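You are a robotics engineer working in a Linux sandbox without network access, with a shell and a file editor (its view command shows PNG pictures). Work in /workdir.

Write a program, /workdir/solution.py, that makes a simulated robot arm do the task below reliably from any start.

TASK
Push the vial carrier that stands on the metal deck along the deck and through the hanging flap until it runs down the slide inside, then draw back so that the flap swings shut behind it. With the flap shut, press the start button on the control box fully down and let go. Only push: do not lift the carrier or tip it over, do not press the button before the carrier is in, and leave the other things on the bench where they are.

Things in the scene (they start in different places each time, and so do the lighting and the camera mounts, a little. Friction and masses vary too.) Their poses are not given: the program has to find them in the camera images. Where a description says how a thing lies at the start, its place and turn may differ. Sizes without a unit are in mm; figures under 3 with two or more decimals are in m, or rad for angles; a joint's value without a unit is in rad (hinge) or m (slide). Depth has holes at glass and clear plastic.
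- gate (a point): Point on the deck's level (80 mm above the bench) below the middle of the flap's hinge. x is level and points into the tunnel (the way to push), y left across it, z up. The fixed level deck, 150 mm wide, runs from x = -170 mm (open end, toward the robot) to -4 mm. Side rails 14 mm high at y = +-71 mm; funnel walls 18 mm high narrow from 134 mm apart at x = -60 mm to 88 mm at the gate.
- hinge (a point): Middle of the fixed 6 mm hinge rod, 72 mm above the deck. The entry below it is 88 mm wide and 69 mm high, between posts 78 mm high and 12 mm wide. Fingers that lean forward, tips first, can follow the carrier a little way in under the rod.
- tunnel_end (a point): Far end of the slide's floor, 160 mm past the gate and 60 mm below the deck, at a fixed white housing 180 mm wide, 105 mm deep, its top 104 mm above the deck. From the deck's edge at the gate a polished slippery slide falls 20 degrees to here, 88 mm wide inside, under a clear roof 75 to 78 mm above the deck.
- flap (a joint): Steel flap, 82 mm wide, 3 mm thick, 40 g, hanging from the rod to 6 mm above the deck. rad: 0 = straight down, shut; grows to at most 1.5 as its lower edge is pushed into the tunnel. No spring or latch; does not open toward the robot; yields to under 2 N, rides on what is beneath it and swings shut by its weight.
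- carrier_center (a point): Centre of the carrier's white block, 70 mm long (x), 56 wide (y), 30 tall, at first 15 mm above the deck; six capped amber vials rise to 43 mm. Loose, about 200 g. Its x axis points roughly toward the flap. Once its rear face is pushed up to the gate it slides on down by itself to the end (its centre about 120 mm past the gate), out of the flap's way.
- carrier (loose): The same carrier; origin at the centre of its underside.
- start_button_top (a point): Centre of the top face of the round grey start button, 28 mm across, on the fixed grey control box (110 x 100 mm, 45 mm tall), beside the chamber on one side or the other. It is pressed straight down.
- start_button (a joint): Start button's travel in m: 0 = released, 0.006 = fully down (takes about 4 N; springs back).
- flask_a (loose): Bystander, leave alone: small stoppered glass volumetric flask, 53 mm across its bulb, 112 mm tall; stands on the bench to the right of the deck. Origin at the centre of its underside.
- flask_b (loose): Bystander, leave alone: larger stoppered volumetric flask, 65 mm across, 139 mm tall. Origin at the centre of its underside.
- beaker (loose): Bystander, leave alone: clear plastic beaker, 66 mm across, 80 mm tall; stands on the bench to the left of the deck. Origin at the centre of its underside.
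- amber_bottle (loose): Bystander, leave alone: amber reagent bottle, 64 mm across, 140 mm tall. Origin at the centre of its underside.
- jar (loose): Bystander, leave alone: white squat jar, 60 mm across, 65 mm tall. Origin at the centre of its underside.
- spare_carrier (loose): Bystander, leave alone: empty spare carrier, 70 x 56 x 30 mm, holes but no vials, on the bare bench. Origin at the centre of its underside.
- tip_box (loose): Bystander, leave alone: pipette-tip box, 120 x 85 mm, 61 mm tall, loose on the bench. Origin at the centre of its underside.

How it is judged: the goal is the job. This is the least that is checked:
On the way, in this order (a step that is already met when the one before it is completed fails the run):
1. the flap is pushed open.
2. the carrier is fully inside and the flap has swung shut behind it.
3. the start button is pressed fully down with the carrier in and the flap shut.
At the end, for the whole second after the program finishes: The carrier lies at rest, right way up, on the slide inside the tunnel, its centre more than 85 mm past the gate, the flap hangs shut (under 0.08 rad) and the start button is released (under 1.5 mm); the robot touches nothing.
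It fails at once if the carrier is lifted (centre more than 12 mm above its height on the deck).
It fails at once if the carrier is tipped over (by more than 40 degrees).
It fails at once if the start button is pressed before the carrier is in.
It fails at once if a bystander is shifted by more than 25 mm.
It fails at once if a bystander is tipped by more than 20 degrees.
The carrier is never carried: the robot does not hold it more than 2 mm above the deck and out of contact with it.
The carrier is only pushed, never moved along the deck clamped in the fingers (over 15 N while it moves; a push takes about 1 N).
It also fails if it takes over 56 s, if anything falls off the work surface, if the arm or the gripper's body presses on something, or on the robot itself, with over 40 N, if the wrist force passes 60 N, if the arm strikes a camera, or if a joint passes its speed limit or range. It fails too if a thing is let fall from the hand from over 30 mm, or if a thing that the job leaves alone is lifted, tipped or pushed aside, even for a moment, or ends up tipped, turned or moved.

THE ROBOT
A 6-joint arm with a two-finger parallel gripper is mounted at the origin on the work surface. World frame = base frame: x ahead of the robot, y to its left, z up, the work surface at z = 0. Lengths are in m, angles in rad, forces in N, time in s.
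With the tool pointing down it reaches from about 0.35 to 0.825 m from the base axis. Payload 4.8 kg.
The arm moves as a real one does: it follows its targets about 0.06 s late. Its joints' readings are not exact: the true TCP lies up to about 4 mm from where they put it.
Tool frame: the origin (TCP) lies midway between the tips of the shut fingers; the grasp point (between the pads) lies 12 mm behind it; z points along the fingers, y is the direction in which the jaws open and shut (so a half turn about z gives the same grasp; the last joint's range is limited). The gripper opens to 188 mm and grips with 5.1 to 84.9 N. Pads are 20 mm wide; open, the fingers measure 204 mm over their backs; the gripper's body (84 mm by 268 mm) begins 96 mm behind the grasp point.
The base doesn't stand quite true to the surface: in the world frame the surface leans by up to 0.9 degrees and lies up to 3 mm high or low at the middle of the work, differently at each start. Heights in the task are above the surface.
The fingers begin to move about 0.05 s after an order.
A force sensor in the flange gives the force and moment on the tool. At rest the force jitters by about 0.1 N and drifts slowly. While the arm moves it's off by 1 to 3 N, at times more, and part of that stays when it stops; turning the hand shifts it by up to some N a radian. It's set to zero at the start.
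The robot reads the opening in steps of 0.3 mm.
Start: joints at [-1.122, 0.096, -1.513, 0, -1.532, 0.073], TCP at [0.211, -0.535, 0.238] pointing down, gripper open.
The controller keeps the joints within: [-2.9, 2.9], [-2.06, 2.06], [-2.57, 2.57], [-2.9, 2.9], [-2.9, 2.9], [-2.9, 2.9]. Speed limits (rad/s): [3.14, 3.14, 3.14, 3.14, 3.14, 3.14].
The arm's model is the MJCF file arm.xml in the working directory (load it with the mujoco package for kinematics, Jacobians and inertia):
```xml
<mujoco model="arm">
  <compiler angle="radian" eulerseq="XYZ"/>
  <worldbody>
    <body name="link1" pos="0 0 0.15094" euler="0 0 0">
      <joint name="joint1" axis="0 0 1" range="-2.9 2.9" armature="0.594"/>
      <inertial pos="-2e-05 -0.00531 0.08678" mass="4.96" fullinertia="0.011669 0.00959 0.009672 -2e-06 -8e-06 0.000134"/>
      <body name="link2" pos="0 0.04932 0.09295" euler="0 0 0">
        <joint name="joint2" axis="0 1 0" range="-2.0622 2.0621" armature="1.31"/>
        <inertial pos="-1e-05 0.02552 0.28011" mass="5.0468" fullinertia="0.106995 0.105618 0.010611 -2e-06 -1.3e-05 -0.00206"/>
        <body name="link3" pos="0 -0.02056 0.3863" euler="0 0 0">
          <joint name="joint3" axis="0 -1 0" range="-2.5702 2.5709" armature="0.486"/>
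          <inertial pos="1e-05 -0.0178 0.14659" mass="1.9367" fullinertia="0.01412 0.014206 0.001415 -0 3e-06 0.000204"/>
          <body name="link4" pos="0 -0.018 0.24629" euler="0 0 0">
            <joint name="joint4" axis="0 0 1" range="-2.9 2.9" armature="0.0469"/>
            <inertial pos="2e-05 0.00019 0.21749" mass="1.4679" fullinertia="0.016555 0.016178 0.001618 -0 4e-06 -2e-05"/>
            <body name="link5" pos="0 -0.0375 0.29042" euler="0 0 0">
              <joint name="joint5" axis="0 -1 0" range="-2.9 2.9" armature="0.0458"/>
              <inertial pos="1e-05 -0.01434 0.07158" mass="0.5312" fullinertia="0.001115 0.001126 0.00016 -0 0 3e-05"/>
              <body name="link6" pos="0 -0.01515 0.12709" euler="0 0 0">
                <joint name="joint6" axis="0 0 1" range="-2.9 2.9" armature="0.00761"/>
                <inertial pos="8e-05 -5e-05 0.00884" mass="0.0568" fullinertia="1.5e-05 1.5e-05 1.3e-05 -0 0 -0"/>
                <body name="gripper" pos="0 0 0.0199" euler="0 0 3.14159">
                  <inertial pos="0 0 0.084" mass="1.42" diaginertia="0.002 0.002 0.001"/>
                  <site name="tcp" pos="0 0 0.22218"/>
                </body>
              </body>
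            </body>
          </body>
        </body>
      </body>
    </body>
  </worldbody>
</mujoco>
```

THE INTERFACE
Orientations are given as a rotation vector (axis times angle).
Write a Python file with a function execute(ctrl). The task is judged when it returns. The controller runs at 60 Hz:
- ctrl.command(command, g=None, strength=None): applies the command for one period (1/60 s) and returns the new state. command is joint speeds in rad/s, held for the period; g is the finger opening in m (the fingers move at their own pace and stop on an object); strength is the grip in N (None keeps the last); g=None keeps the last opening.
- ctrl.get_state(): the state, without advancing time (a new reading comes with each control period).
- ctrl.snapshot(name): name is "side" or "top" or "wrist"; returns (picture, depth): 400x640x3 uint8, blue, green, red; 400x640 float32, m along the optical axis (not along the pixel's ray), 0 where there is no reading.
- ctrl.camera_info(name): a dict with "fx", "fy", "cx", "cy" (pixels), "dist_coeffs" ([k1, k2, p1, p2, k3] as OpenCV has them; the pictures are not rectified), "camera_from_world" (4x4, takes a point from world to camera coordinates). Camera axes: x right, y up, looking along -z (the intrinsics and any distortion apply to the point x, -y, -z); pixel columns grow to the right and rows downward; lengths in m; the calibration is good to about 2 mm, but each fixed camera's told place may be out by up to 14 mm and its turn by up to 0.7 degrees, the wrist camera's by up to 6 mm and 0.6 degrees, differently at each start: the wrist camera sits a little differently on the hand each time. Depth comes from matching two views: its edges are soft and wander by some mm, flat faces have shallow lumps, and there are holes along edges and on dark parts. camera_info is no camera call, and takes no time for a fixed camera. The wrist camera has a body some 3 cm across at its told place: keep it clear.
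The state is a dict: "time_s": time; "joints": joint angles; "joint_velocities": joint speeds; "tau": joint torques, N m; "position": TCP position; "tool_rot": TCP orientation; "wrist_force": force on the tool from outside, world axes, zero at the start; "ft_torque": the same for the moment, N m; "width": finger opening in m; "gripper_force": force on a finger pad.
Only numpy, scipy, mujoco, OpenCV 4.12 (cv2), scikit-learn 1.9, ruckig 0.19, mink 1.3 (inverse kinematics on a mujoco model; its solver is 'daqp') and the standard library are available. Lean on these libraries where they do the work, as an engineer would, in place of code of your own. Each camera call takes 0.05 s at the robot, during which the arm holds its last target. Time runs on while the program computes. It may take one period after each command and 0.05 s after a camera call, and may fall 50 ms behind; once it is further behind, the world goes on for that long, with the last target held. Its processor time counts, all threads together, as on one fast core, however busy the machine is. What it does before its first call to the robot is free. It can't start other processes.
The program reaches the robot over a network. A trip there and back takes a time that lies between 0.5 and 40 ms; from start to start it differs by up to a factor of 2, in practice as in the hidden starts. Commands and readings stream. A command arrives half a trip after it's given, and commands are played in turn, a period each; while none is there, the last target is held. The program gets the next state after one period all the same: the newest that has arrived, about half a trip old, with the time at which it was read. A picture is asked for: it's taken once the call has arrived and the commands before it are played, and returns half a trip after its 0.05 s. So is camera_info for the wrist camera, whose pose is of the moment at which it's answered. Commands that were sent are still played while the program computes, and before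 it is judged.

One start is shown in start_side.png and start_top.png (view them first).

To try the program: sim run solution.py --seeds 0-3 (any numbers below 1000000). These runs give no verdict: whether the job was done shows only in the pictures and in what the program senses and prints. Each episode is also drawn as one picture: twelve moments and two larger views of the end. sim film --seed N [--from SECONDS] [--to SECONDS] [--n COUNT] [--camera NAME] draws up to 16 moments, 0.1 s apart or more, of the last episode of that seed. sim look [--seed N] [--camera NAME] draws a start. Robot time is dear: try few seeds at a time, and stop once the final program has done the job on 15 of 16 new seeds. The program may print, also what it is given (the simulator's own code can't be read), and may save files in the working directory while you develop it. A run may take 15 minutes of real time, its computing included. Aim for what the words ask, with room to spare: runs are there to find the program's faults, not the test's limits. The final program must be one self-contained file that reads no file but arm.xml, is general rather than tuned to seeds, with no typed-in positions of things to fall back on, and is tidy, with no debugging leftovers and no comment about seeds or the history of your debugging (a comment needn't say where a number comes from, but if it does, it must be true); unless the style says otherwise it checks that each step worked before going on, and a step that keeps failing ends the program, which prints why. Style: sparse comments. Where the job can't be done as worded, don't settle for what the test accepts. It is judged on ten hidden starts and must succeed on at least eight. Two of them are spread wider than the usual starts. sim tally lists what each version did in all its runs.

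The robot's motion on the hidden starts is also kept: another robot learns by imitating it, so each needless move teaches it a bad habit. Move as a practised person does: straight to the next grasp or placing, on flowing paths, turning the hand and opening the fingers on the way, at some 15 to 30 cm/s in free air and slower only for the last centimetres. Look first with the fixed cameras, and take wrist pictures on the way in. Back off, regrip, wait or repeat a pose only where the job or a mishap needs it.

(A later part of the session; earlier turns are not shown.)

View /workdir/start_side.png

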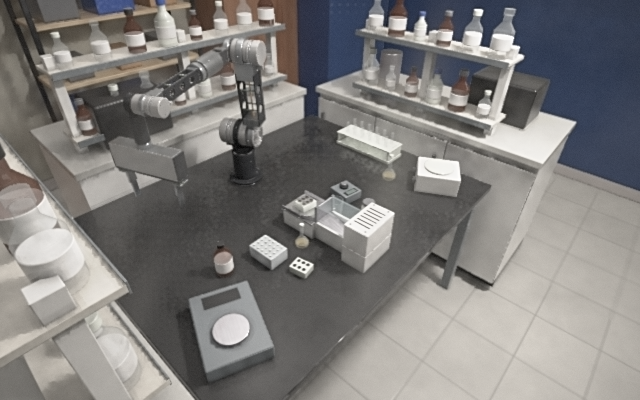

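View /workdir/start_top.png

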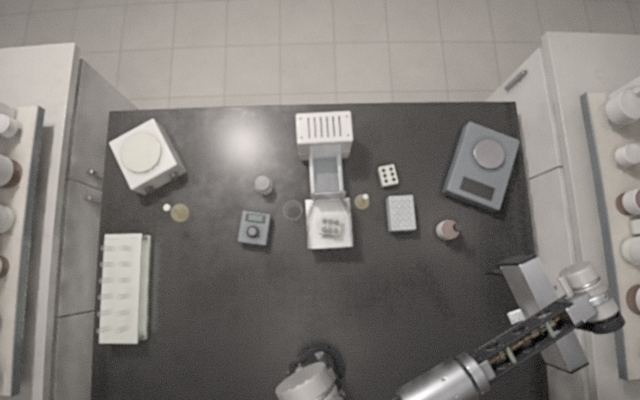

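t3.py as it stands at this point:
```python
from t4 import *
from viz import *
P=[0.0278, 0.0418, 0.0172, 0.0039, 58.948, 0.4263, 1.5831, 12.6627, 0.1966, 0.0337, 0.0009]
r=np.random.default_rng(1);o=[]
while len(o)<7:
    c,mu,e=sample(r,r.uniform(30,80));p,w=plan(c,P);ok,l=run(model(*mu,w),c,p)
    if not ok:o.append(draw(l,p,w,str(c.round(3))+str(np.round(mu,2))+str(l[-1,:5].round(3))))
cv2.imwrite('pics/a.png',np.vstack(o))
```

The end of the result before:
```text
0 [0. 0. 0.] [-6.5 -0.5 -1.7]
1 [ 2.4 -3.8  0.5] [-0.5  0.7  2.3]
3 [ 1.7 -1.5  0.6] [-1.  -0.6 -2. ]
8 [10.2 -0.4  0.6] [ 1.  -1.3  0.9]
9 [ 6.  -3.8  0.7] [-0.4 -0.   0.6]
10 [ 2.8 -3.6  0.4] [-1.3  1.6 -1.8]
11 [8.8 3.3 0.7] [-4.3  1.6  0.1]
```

```bash
cd /workdir; grep -n refine_button solution.py; sim run solution.py --seeds 100-107
```

```bash
cd /workdir; cat solution.py
```

```text
200:def refine_button(points, button):
233:    return gate, carrier, refine_button(gate.local(points), button)
seed 100: ran (11.0 s)
  peaks (forces smoothed over 0.04 s; joint_speed as a share of its limit): {'wrist_N': 9.5, 'joint_speed': 0.35}
  printed:
    Done: the carrier is in, the flap is shut and the button was pressed
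seed 101: ran (10.66 s)
  peaks (forces smoothed over 0.04 s; joint_speed as a share of its limit): {'wrist_N': 7.49, 'joint_speed': 0.23}
  printed:
    Done: the carrier is in, the flap is shut and the button was pressed
seed 102: ran (10.82 s)
  peaks (forces smoothed over 0.04 s; joint_speed as a share of its limit): {'wrist_N': 8.65, 'joint_speed': 0.29}
  printed:
    Done: the carrier is in, the flap is shut and the button was pressed
seed 103: ran (11.39 s)
  peaks (forces smoothed over 0.04 s; joint_speed as a share of its limit): {'wrist_N': 11.11, 'joint_speed': 0.43}
  printed:
    Done: the carrier is in, the flap is shut and the button was pressed
seed 104: ran (11.22 s)
  peaks (forces smoothed over 0.04 s; joint_speed as a share of its limit): {'wrist_N': 7.98, 'joint_speed': 0.26}
  printed:
    Done: the carrier is in, the flap is shut and the button was pressed
seed 105: ran (11.7 s)
  peaks (forces smoothed over 0.04 s; joint_speed as a share of its limit): {'wrist_N': 10.76, 'joint_speed': 0.29}
  printed:
    Done: the carrier is in, the flap is shut and the button was pressed
seed 106: ran (11.72 s)
  peaks (forces smoothed over 0.04 s; joint_speed as a share of its limit): {'wrist_N': 8.76, 'joint_speed': 0.4}
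  printed:
    Done: the carrier is in, the flap is shut and the button was pressed
seed 107: ran (10.84 s)
  peaks (forces smoothed over 0.04 s; joint_speed as a share of its limit): {'wrist_N': 7.91, 'joint_speed': 0.21}
  printed:
    Done: the carrier is in, the flap is shut and the button was pressed
seed 100 drawn, picture: /workdir/pics/film_30_100.png
seed 101 drawn, picture: /workdir/pics/film_30_101.png
seed 102 drawn, picture: /workdir/pics/film_30_102.png
seed 103 drawn, picture: /workdir/pics/film_30_103.png
seed 104 drawn, picture: /workdir/pics/film_30_104.png
seed 105 drawn, picture: /workdir/pics/film_30_105.png
seed 106 drawn, picture: /workdir/pics/film_30_106.png
seed 107 drawn, picture: /workdir/pics/film_30_107.png
8 run
```

```text
"""Push the vial carrier through the flap, then press the start button.

A hand pose is (x, y, z, yaw, lean); lean tilts the fingers forward, tips first.
"""
from collections import deque

import cv2
import mink
import mujoco
import numpy as np
from scipy.interpolate import BPoly, make_interp_spline
from scipy.ndimage import uniform_filter1d
from scipy.optimize import least_squares
from scipy.spatial.transform import Rotation

DT = 1 / 60
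FREE_SPEED, PUSH_SPEED, PRESS_SPEED = 0.28, 0.07, 0.018
ACCELERATION = 0.7
JOINT_SPEED = 1.6
POSE_METRIC = np.array([1, 1, 1, 0.07, 0.07])

DECK_HEIGHT, BUTTON_HEIGHT = 0.080, 0.066
CARRIER_HALF = np.array([0.035, 0.028])
CORNERS = np.array([[1, 1], [1, -1], [-1, 1], [-1, -1]])
PAD_FRONT, FINGER_THICKNESS, BODY_EDGE = 0.010, 0.008, -0.1265
TIP_HEIGHT, TIP_LEAD, PUSH_END = 0.017, 0.009, 0.001
LOOK_LEAN, GATE_LEAN = 0.30, 0.55
JAM_FORCE, PRESS_FORCE = 9.0, 8.0
ATTEMPTS = 4


class StepFailed(Exception):
    pass


def turn(angle):
    c, s = np.cos(angle), np.sin(angle)
    return np.array([[c, -s], [s, c]])


def curve(*controls):
    return BPoly(np.array(controls)[:, None], [0, 1])(np.linspace(0, 1, 120))


class Frame:
    """A frame whose z axis is square to the bench."""

    def __init__(self, origin, yaw, slope):
        self.origin, self.yaw, self.slope = np.asarray(origin), yaw, slope
        tilt = Rotation.from_rotvec([slope[1], -slope[0], 0])
        self.axes = (tilt * Rotation.from_euler("z", yaw)).as_matrix()

    def local(self, points):
        return (points - self.origin) @ self.axes

    def world(self, poses):
        poses = np.array(poses, float)
        poses[..., :3] = poses[..., :3] @ self.axes.T + self.origin
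        poses[..., 3:4] += self.yaw
        return poses


class Camera:
    def __init__(self, ctrl, name):
        self.ctrl, self.name = ctrl, name
        info = ctrl.camera_info(name)
        matrix = np.array([[info["fx"], 0, info["cx"]], [0, info["fy"], info["cy"]], [0, 0, 1]])
        pixels = np.dstack(np.meshgrid(np.arange(640.0), np.arange(400.0))).reshape(-1, 1, 2)
        x, y = cv2.undistortPoints(pixels, matrix, np.asarray(info["dist_coeffs"]))[:, 0].T
        self.rays = np.c_[x, -y, -np.ones_like(x)]
        self.mount = np.linalg.inv(info["camera_from_world"])

    def points(self):
        depth = self.ctrl.snapshot(self.name)[1].ravel()
        seen = np.compress(depth > 0, self.rays * depth[:, None], axis=0)
        return seen @ self.mount[:3, :3].T + self.mount[:3, 3]


class WristCamera(Camera):
    """Its mount is kept in the tool frame and corrected from its view of the open gripper."""

    def __init__(self, ctrl):
        super().__init__(ctrl, "wrist")
        self.mount = np.linalg.inv(self.tool()) @ self.mount
        x, y, z = super().points().T
        pads = (abs(z + 0.03) < 0.018) & (abs(y) < 0.12) & (abs(x) < 0.03)
        left, right = pads & (y > 0), pads & (y < 0)
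        body = (z < -0.1) & (abs(y) < 0.05)
        if min(left.sum(), right.sum(), body.sum()) < 100:
            raise StepFailed("the wrist camera does not see the gripper")
        body &= abs(x - np.median(x[body])) < 0.001
        error = [np.percentile(x[pads], 95) - PAD_FRONT,
                 (np.median(y[left]) + np.median(y[right])) / 2,
                 np.percentile(z[body], 99) - BODY_EDGE]
        self.mount[:3, 3] -= np.clip(error, -0.008, 0.008)

    def tool(self):
        state = self.ctrl.get_state()
        pose = np.eye(4)
        pose[:3, :3] = Rotation.from_rotvec(state["tool_rot"]).as_matrix()
        pose[:3, 3] = state["position"]
        return pose

    def points(self):
        points, tool = super().points(), self.tool()
        beyond_tips = np.compress(points[:, 2] > 0.008, points, axis=0)
        return beyond_tips @ tool[:3, :3].T + tool[:3, 3]


def crop(points, x, y, z):
    keep = np.ones(len(points), bool)
    for values, (low, high) in zip(points.T, (x, y, z)):
        keep &= (values > low) & (values < high)
    return np.compress(keep, points, axis=0)


def fit_plane(points):
    """Coefficients of z = a x + b y + c for the plane that most of the points lie on."""
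    basis = np.c_[points[:, :2], np.ones(len(points))]
    plane = np.array([0, 0, np.median(points[:, 2])])
    for band in (0.02, 0.01, 0.005):
        near = abs(points[:, 2] - basis @ plane) < band
        plane = np.linalg.lstsq(basis[near], points[near, 2], rcond=None)[0]
    return plane


def outlines(points, cell):
    """Outlines of the patches the points cover from above, without specks and thin strips."""
    if not len(points):
        return []
    corner = points[:, :2].min(0) - 3 * cell
    cells = np.rint((points[:, :2] - corner) / cell).astype(int)
    grid = np.zeros(cells.max(0)[::-1] + 4, np.uint8)
    grid[cells[:, 1], cells[:, 0]] = 1
    for operation in (cv2.MORPH_CLOSE, cv2.MORPH_OPEN):
        grid = cv2.morphologyEx(grid, operation, np.ones((3, 3), np.uint8))
    contours = cv2.findContours(grid, cv2.RETR_EXTERNAL, cv2.CHAIN_APPROX_NONE)[0]
    return [(contour[:, 0] * cell + corner).astype(np.float32) for contour in contours]


def rectangles(points, heights, size):
    """Centres of the patches between two heights that have about this size, best first."""
    layer = points[(points[:, 2] > heights[0]) & (points[:, 2] < heights[1])]
    boxes = [cv2.minAreaRect(outline) for outline in outlines(layer, 0.004)]
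    ranked = sorted((abs(np.sort(sides) - np.sort(size)).sum(), centre) for centre, sides, _ in boxes)
    return [np.array(centre) for misfit, centre in ranked if misfit < 0.05]


def find_gate(points):
    for housing in rectangles(points, (0.172, 0.196), (0.180, 0.105)):
        beyond_tunnel = points[np.hypot(*(points[:, :2] - housing).T) > 0.21]
        for deck in rectangles(beyond_tunnel, (0.071, 0.13), (0.166, 0.150)):
            axis = housing - deck
            length = np.linalg.norm(axis)
            if abs(length - 0.295) < 0.025:
                return deck + 0.082 * axis / length, np.arctan2(axis[1], axis[0])
    raise StepFailed("the deck and its housing were not found")


def find_button(points):
    raised = points[(points[:, 2] > 0.054) & (points[:, 2] < 0.075)]
    for box in rectangles(points, (0.037, 0.053), (0.110, 0.100)):
        knob = raised[np.hypot(*(raised[:, :2] - box).T) < 0.046, :2]
        if len(knob) > 25 and knob.std(0).max() < 0.014:
            return knob.mean(0)
    raise StepFailed("the start button was not found")


def find_carrier(points, cell=0.0015, above=0.024):
    """The carrier's (x, y, yaw) from points in the gate frame; None if the deck is bare."""
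    tops = crop(points, (-0.2, -0.008), (-0.068, 0.068), (above, 0.05))
    outline = max(outlines(tops, cell), key=cv2.contourArea, default=None)
    if outline is None or cv2.contourArea(outline) < 0.001:
        return None
    edge = outline[outline[:, 0] < -0.012]

    def misfit(pose):
        return (abs((edge - pose[:2]) @ turn(pose[2])) - CARRIER_HALF).max(1)

    guess = min((np.r_[outline.mean(0), yaw] for yaw in np.arange(0, np.pi, 0.1)),
                key=lambda pose: misfit(pose).std())
    return least_squares(misfit, guess, loss="soft_l1", f_scale=0.002, x_scale=[1, 1, 30], max_nfev=15).x


def survey(top):
    """Rough gate frame, with the carrier's pose and the button's top in that frame."""
    points = crop(top.points(), (0.15, 1.1), (-0.6, 0.6), (-0.05, 0.25))
    plane = fit_plane(points[::11])
    bench = Frame([0, 0, plane[2]], 0, plane[:2])
    points = points[bench.local(points)[:, 2] > 0.03]
    place, yaw = find_gate(bench.local(points))
    gate = Frame(bench.world([*place, DECK_HEIGHT]), yaw, bench.slope)
    button = bench.world([*find_button(bench.local(points)), BUTTON_HEIGHT])
    carrier = find_carrier(gate.local(points), cell=0.0035, above=0.019)
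    if carrier is None:
        raise StepFailed("no carrier was found on the deck")
    return gate, carrier, gate.local(button)


def refine_button(points, button):
    """Centre the estimate on the button's top face, if the whole of it is in view."""
    top = crop(points - button, (-0.03, 0.03), (-0.03, 0.03), (-0.004, 0.006))
    for outline in outlines(top, 0.0015):
        centre, sides, _ = cv2.minAreaRect(outline)
        if 0.02 < min(sides) and max(sides) < 0.034:
            return button + [*centre, np.median(top[:, 2])]
    return button


def close_look(wrist, rough, button):
    """Gate frame from the deck, flap and posts, with the carrier's pose and the button's top in it."""
    points = wrist.points()
    bench = crop(points[::23], (0.1, 0.85), (-0.6, 0.6), (-0.025, 0.025))
    if len(bench) < 100:
        raise StepFailed("the wrist camera does not see the bench")
    level = Frame(rough.origin, rough.yaw, fit_plane(bench)[:2])
    near = crop(level.local(points), (-0.22, 0.04), (-0.1, 0.1), (-0.03, 0.11))
    deck = crop(near, (-0.15, -0.03), (-0.06, 0.06), (-0.03, 0.03))
    if len(deck) < 500:
        raise StepFailed("the wrist camera does not see the deck")
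    z = np.percentile(deck[:, 2], 30)
    z = np.median(deck[abs(deck[:, 2] - z) < 0.004, 2])
    front = crop(near, (-0.03, 0.04), (-0.09, 0.09), (z + 0.048, z + 0.07))
    if len(front) < 100:
        raise StepFailed("the wrist camera does not see the flap")
    x = np.median(front[:, 0])
    y = np.percentile(front[abs(front[:, 0] - x) < 0.006, 1], [2, 98]).mean()
    shift = np.array([x + 0.0015, y, z])
    carrier = find_carrier(near - shift)
    if carrier is None:
        raise StepFailed("the wrist camera does not see the carrier")
    gate = Frame(level.world(shift), level.yaw, level.slope)
    return gate, carrier, refine_button(gate.local(points), button)


def flap_is_shut(points):
    x, _, z = crop(points, (-0.012, 0.06), (-0.035, 0.035), (0.012, 0.062)).T
    return len(x) > 200 and np.percentile(x, 90) < 0.006 and abs(np.polyfit(z, x, 1)[0]) < 0.07


def retry(step, *args):
    for _ in range(ATTEMPTS - 1):
        try:
            return step(*args)
        except StepFailed as failure:
            print(f"Trying again: {failure}")
    return step(*args)


class Arm:
    def __init__(self, ctrl):
        self.config = mink.Configuration(mujoco.MjModel.from_xml_path("arm.xml"))
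        self.task = mink.FrameTask("tcp", "site", position_cost=1.0, orientation_cost=0.2)
        self.limits = [mink.ConfigurationLimit(self.config.model, min_distance_from_limits=0.03)]
        self.ctrl, self.state = ctrl, ctrl.get_state()
        self.config.update(np.array(self.state["joints"]))
        forward = Rotation.from_rotvec(self.state["tool_rot"]).apply([1, 0, 0])
        self.pose = np.r_[self.state["position"], np.arctan2(forward[1], forward[0]), 0]
        self.offset, self.recent = np.zeros(6), deque(maxlen=9)

    def resync(self):
        """At rest: note how far the joints read from their targets, to be taken up on the next move."""
        self.offset = self.ctrl.get_state()["joints"] - self.config.q

    def step(self, pose, opening=None):
        self.config.update(self.config.q + 0.08 * self.offset)
        self.offset *= 0.92
        rotation = mink.SO3.from_rpy_radians(np.pi, -pose[4], pose[3])
        self.task.set_target(mink.SE3.from_rotation_and_translation(rotation, pose[:3]))
        speeds = mink.solve_ik(self.config, [self.task], DT, "daqp", 1e-6, limits=self.limits)
        speeds /= max(1, abs(speeds).max() / JOINT_SPEED)
        self.config.integrate_inplace(speeds, DT)
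        self.pose, self.state = pose, self.ctrl.command(speeds, opening)
        self.recent.append(pose)

    def give_way(self):
        """Quickly take back the last few millimetres, whose targets lie beyond an obstacle."""
        for pose in np.linspace(self.pose, np.r_[self.recent[0][:3], self.pose[3:]], 6):
            self.step(pose)

    def travel(self, path, speed, opening=None):
        """Run smoothly along the poses within the speed given for each, yielding every period."""
        lengths = np.linalg.norm(np.diff(path, axis=0) * POSE_METRIC, axis=1) + 1e-9
        ramp = 2 * ACCELERATION * np.r_[0, np.cumsum(lengths)]
        squared = np.r_[0, np.broadcast_to(speed, len(path))[1:-1] ** 2, 0]
        speeds = np.sqrt(np.minimum(np.minimum.accumulate(squared - ramp) + ramp,
                                    np.minimum.accumulate((squared + ramp)[::-1])[::-1] - ramp))
        times = np.r_[0, np.cumsum(2 * lengths / (speeds[1:] + speeds[:-1]))]
        ticks = np.arange(-3 * DT, times[-1] + 5 * DT, DT).clip(0, times[-1])
        for pose in uniform_filter1d(make_interp_spline(times, path, k=1)(ticks), 9, axis=0, mode="nearest"):
            self.step(pose, opening)
            yield self.state

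    def move(self, path, speed=FREE_SPEED, opening=None):
        for _ in self.travel(path, speed, opening):
            pass


def rear_face(carrier, near=None):
    """Heading of the push, with the carrier's half sizes along and across it."""
    _, y, yaw = carrier
    # A carrier that lies diagonally is easiest to square up toward the nearer rail.
    near = np.clip(8 * y, -0.16, 0.16) if near is None else near
    quarters = round((yaw - near) / (np.pi / 2))
    return yaw - quarters * np.pi / 2, CARRIER_HALF[::-1] if quarters % 2 else CARRIER_HALF


def finger_gap(half):
    return 2 * half[1] - 0.035


def half_lane(x):
    return np.interp(x, [-0.06, 0], [0.067, 0.044])


def hand_pose(gate, place, heading, height=TIP_HEIGHT):
    """Pose in the gate frame, leaning more toward the gate and less near the robot's base."""
    reach = np.hypot(*gate.world([*place, 0])[:2])
    lean = min(np.interp(place[0], [-0.16, 0.01], [LOOK_LEAN, GATE_LEAN]),
               np.interp(reach, [0.30, 0.50], [0.05, 0.60]))
    return np.array([*place, height, heading, lean])


def pose_behind(gate, centre, heading, half, clearance=0.0):
    """Both fingertips square to the carrier's rear face, kept off the rails."""
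    place = centre - turn(heading)[:, 0] * (half[0] + TIP_LEAD + clearance)
    tips = CORNERS * [PAD_FRONT, finger_gap(half) / 2 + FINGER_THICKNESS] @ turn(heading).T
    return hand_pose(gate, place - [0, overhang(place + tips, 0.004)], heading)


def overhang(corners, margin):
    """How far the corners stick out of the lane: positive on the left."""
    x, y = corners.T
    room = half_lane(x) - margin
    return max(0, (y - room).max()) - max(0, (-y - room).max())


def plan_push(gate, centre, heading, half):
    """Hand poses that square the carrier up and steer it through the middle of the gate."""
    stride, turning_radius = 0.002, 0.034
    gain = 1 / np.interp(abs(heading) + 15 * abs(centre[1]), [0.15, 0.55], [3.6, 1])
    centre = np.array(centre)
    poses = [pose_behind(gate, centre, heading, half)]
    while poses[-1][0] < PUSH_END:
        aim = np.clip(-12 * gain * centre[1], -0.16, 0.16)
        steer = np.clip(gain * (heading - aim) / 0.17, -1, 1)
        sideways = 0.36 * steer - np.clip(50 * centre[1], -0.4, 0.4) * (1 - abs(steer))
        centre += stride * turn(heading) @ [1, sideways]
        heading -= steer * stride / turning_radius
        centre[1] -= np.clip(overhang(centre + CORNERS * half @ turn(heading).T, 0.003), -0.003, 0.003)
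        poses.append(pose_behind(gate, centre, heading, half))
    return np.array(poses)


def approach(arm, gate, centre, heading, half):
    place = centre - turn(heading)[:, 0] * (half[0] + 0.025)
    view = gate.world([*place, 0.10, heading, LOOK_LEAN])
    level = 0.1 * arm.pose + 0.9 * view
    level[2] = arm.pose[2]
    arm.move(curve(arm.pose, level, view), opening=finger_gap(half))


def push(arm, gate, centre, heading, half):
    """Come down behind the carrier and push it in; give way if something resists."""
    stroke = plan_push(gate, centre, heading, half)
    behind = pose_behind(gate, centre, heading, half, 0.016)
    above = behind + [0, 0, 0.03, 0, 0]
    path = np.vstack([curve(arm.pose, *gate.world([above, behind, behind, stroke[0]])), gate.world(stroke[1:])])
    speed = np.interp(gate.local(path[:, :3])[:, 2], [0.022, 0.07], [PUSH_SPEED, FREE_SPEED])
    bias = np.array(arm.state["wrist_force"])
    for state in arm.travel(path, speed, finger_gap(half)):
        load = state["wrist_force"] - bias
        if np.linalg.norm(load) > JAM_FORCE:
            print("The push met resistance")
            arm.give_way()
            return
        bias += load * DT


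def draw_back(arm, gate):
    place, heading = gate.local(arm.pose[:3])[:2], arm.pose[3] - gate.yaw
    back = -turn(heading)[:, 0]
    clear = hand_pose(gate, place + 0.02 * back, heading, 0.034)
    raised = hand_pose(gate, place + 0.05 * back, heading, 0.07)
    arm.move(curve(arm.pose, *gate.world([clear, raised])))


def carrier_left_outside(wrist, gate):
    """The carrier's pose if it is still on the deck; None once the flap has shut behind it."""
    for _ in range(30):
        points = gate.local(wrist.points())
        carrier = find_carrier(points)
        if carrier is not None or flap_is_shut(points):
            return carrier
    raise StepFailed("the flap did not swing shut")


def load_carrier(arm, wrist, gate, carrier, heading):
    for _ in range(ATTEMPTS):
        push(arm, gate, carrier[:2], *rear_face(carrier, heading))
        draw_back(arm, gate)
        carrier, heading = carrier_left_outside(wrist, gate), None
        if carrier is None:
            return
        print("The carrier is still on the deck")
    raise StepFailed("the carrier would not go through the flap")


def press(arm, gate, button):
    """Go to the button, press and let go. True if its spring and then its stop were felt."""
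    def over(height):
        return gate.world([*button[:2], button[2] + height, 0, 0])

    lifted = (3 * arm.pose + over(0)) / 4
    lifted[2] = over(0.125)[2]
    path = np.vstack([curve(arm.pose, lifted, over(0.12), over(0.09), over(0.012)),
                      curve(over(0.012), over(-0.016))[1:]])
    speed = np.interp(path[:, 2] - over(0)[2], [0.006, 0.05], [PRESS_SPEED, FREE_SPEED])
    bias, felt = arm.state["wrist_force"][2], []
    for state in arm.travel(path, speed, opening=0.0):
        height, load = state["position"][2] - over(0)[2], state["wrist_force"][2] - bias
        felt.append((height, load))
        if load > PRESS_FORCE:
            break
        if height > 0.007:
            bias += 0.15 * load
    arm.move(curve(arm.pose, arm.pose + [0, 0, 0.035, 0, 0]))
    heights, loads = np.array(felt).T
    spring = loads[abs(heights - heights[-1] - 0.002) < 0.0012]
    return loads[-1] > PRESS_FORCE and len(spring) > 0 and np.median(spring) > 1.0


def press_button(arm, wrist, gate, button):
    if press(arm, gate, button):
        return
    print("The button was not felt; looking for it from above")
    arm.move(curve(arm.pose, gate.world([*(button + [-0.01, 0, 0.14]), 0, 0])))
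    points = crop(gate.local(wrist.points()) - button + [0, 0, BUTTON_HEIGHT],
                  (-0.12, 0.12), (-0.12, 0.12), (0.03, 0.1))
    if not press(arm, gate, button + [*find_button(points), 0]):
        raise StepFailed("the start button would not go down")


def execute(ctrl):
    cv2.setNumThreads(1)
    arm = Arm(ctrl)
    try:
        gate, carrier, button = retry(survey, Camera(ctrl, "top"))
        wrist = retry(WristCamera, ctrl)
        heading, half = rear_face(carrier)
        approach(arm, gate, carrier[:2], heading, half)
        gate, carrier, button = retry(close_look, wrist, gate, button)
        arm.resync()
        load_carrier(arm, wrist, gate, carrier, heading)
        press_button(arm, wrist, gate, button)
        print("Done: the carrier is in, the flap is shut and the button was pressed")
    except StepFailed as failure:
        print(f"Stopped: {failure}")
```

```bash
cd /workdir; sim run solution.py --seeds 108-115 | grep -v -e printed: -e drawn; sim tally; python - <<'E'
import cv2,glob,numpy as np
o=[]
for s in range(100,116):
    im=cv2.imread(glob.glob(f'pics/film_*_{s}.png')[0]);t=np.hstack([cv2.resize(im[760:1010,780:1020],(336,350),interpolation=2),im[700:1050,220:380]]);cv2.putText(t,str(s),(5,20),0,.7,(0,255,255),2);o.append(t)
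cv2.imwrite('pics/a.png',np.vstack([np.hstack(o[i:i+4]) for i in range(0,16,4)]))
E
```

View /workdir/pics/a.png

```text
seed 108: ran (11.39 s)
  peaks (forces smoothed over 0.04 s; joint_speed as a share of its limit): {'wrist_N': 8.85, 'joint_speed': 0.25}
    Done: the carrier is in, the flap is shut and the button was pressed
seed 109: ran (11.07 s)
  peaks (forces smoothed over 0.04 s; joint_speed as a share of its limit): {'wrist_N': 7.48, 'joint_speed': 0.27}
    Done: the carrier is in, the flap is shut and the button was pressed
seed 110: ran (11.57 s)
  peaks (forces smoothed over 0.04 s; joint_speed as a share of its limit): {'wrist_N': 7.07, 'joint_speed': 0.32}
    Done: the carrier is in, the flap is shut and the button was pressed
seed 111: ran (11.42 s)
  peaks (forces smoothed over 0.04 s; joint_speed as a share of its limit): {'wrist_N': 7.7, 'joint_speed': 0.41}
    Done: the carrier is in, the flap is shut and the button was pressed
seed 112: ran (12.08 s)
  peaks (forces smoothed over 0.04 s; joint_speed as a share of its limit): {'wrist_N': 8.34, 'joint_speed': 0.33}
    Done: the carrier is in, the flap is shut and the button was pressed
seed 113: ran (10.01 s)
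  peaks (forces smoothed over 0.04 s; joint_speed as a share of its limit): {'wrist_N': 11.79, 'joint_speed': 0.31}
    Done: the carrier is in, the flap is shut and the button was pressed
seed 114: ran (11.02 s)
  peaks (forces smoothed over 0.04 s; joint_speed as a share of its limit): {'wrist_N': 8.64, 'joint_speed': 0.26}
    Done: the carrier is in, the flap is shut and the button was pressed
seed 115: ran (10.97 s)
  peaks (forces smoothed over 0.04 s; joint_speed as a share of its limit): {'wrist_N': 7.26, 'joint_speed': 0.21}
    Done: the carrier is in, the flap is shut and the button was pressed
8 run
version 1, grab.py: 12 runs, on seeds 0-11; peak wrist force 2 N, highest fall 0 mm, largest shift of a thing to be left alone 0 mm
version 2, look.py: 1 runs, on seeds 0; peak wrist force 2 N, highest fall 0 mm, largest shift of a thing to be left alone 0 mm
version 3, dev.py: 1 runs, on seeds 1; peak wrist force 10 N, highest fall 2 mm, largest shift of a thing to be left alone 0 mm
version 4, dev.py: 1 runs, on seeds 0; peak wrist force 10 N, highest fall 2 mm, largest shift of a thing to be left alone 0 mm
version 5, dev.py: 4 runs, on seeds 8-11; peak wrist force 10 N, highest fall 2 mm, largest shift of a thing to be left alone 0 mm
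version 6, dev.py: 1 runs, on seeds 0; peak wrist force 10 N, highest fall 2 mm, largest shift of a thing to be left alone 0 mm
version 7, dev.py: 1 runs, on seeds 3; peak wrist force 8 N, highest fall 2 mm, largest shift of a thing to be left alone 0 mm
version 8, dev.py: 1 runs, on seeds 0; peak wrist force 10 N, highest fall 2 mm, largest shift of a thing to be left alone 0 mm
version 9, solution.py as it stands: 16 runs, on seeds 100-115; peak wrist force 12 N, highest fall 3 mm, largest shift of a thing to be left alone 0 mm
```

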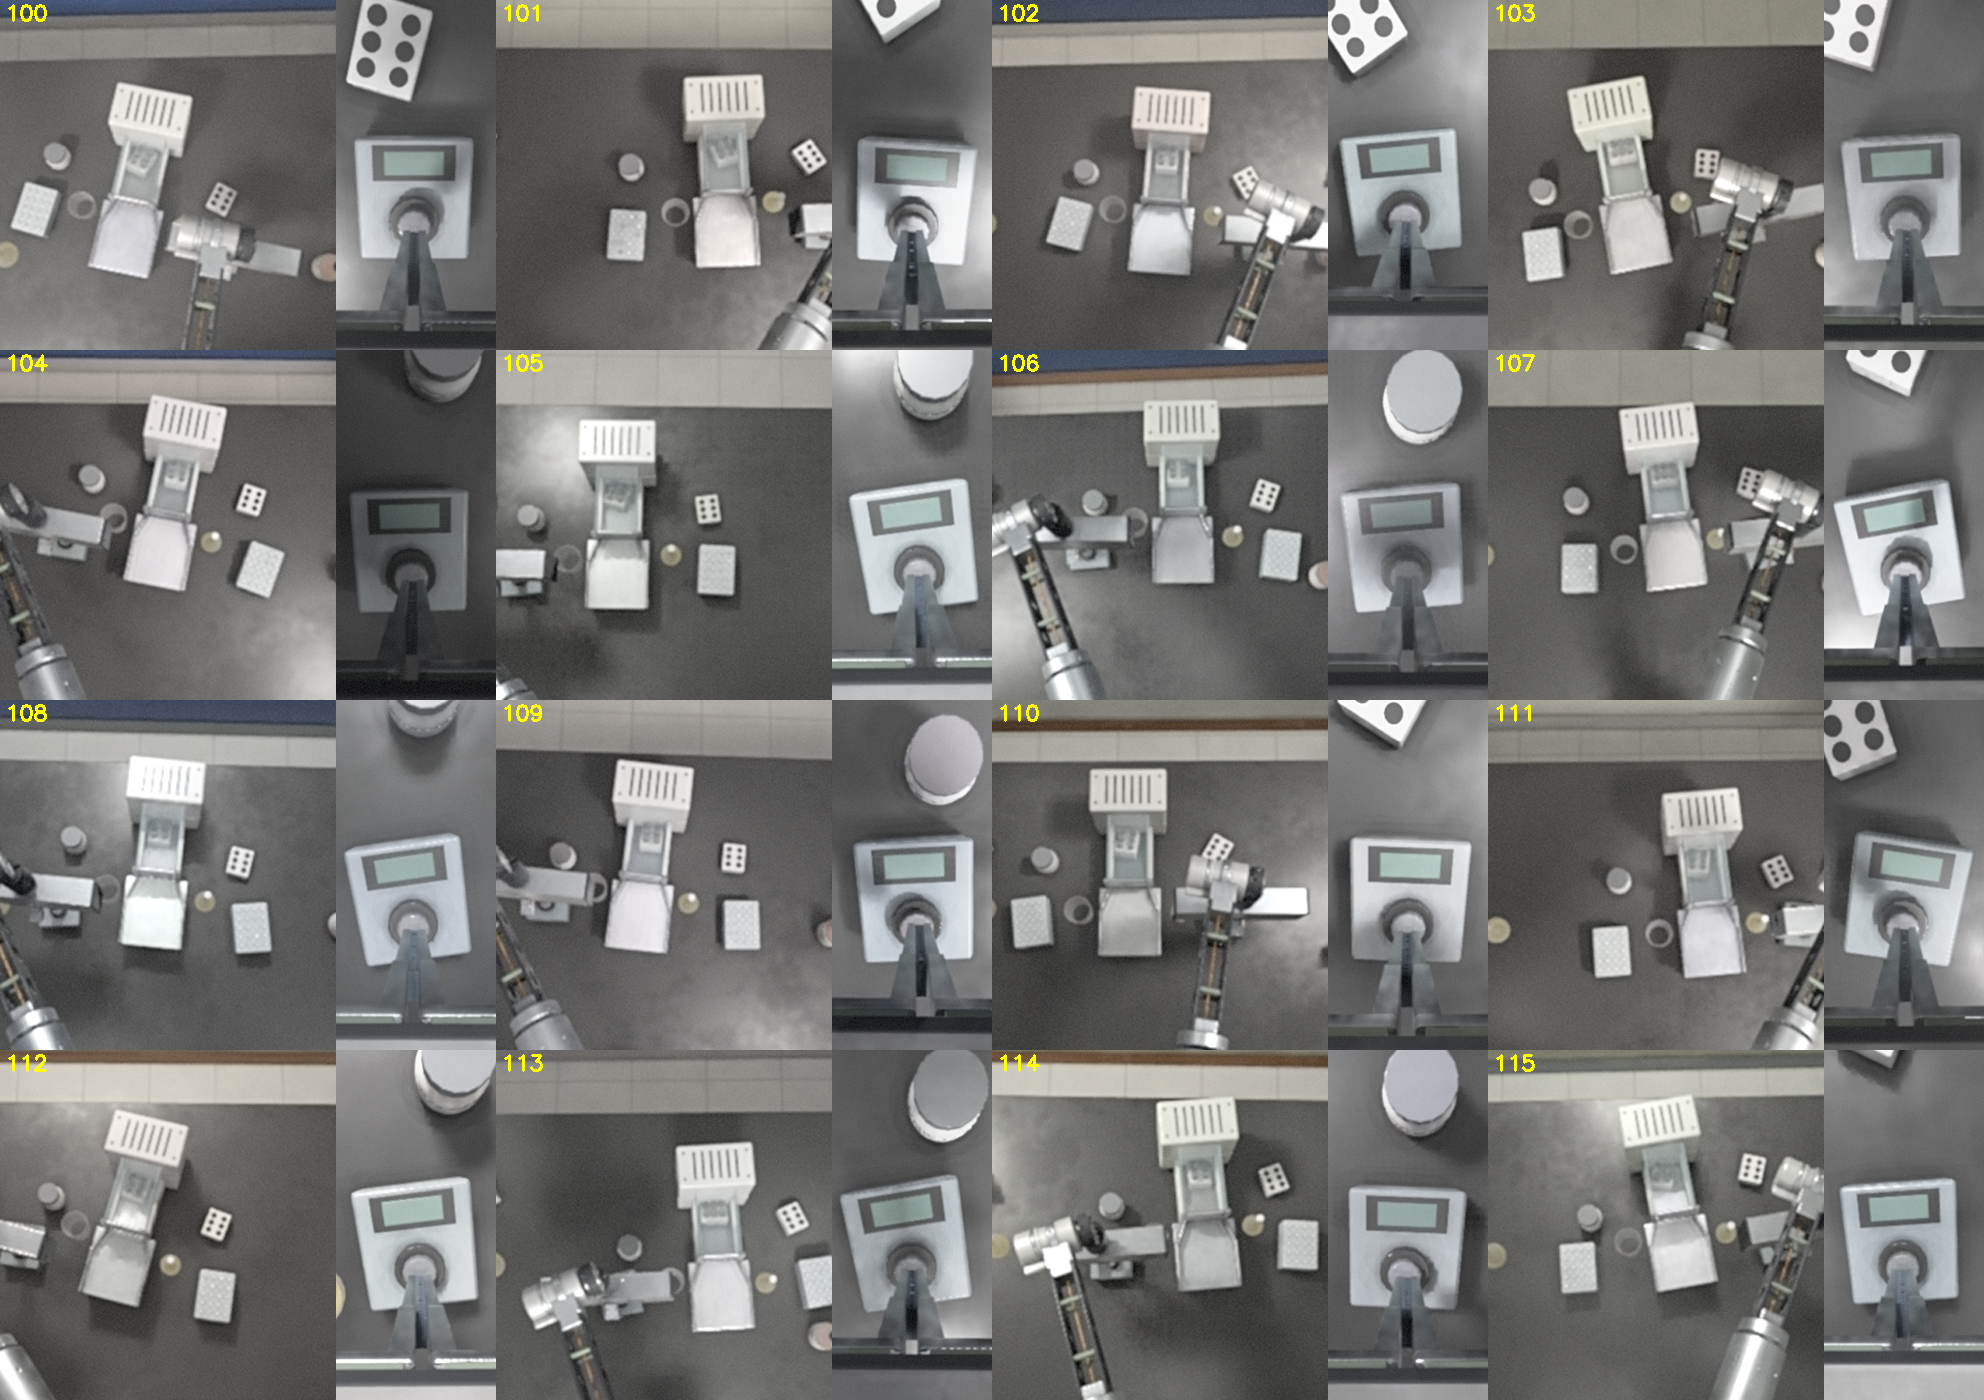

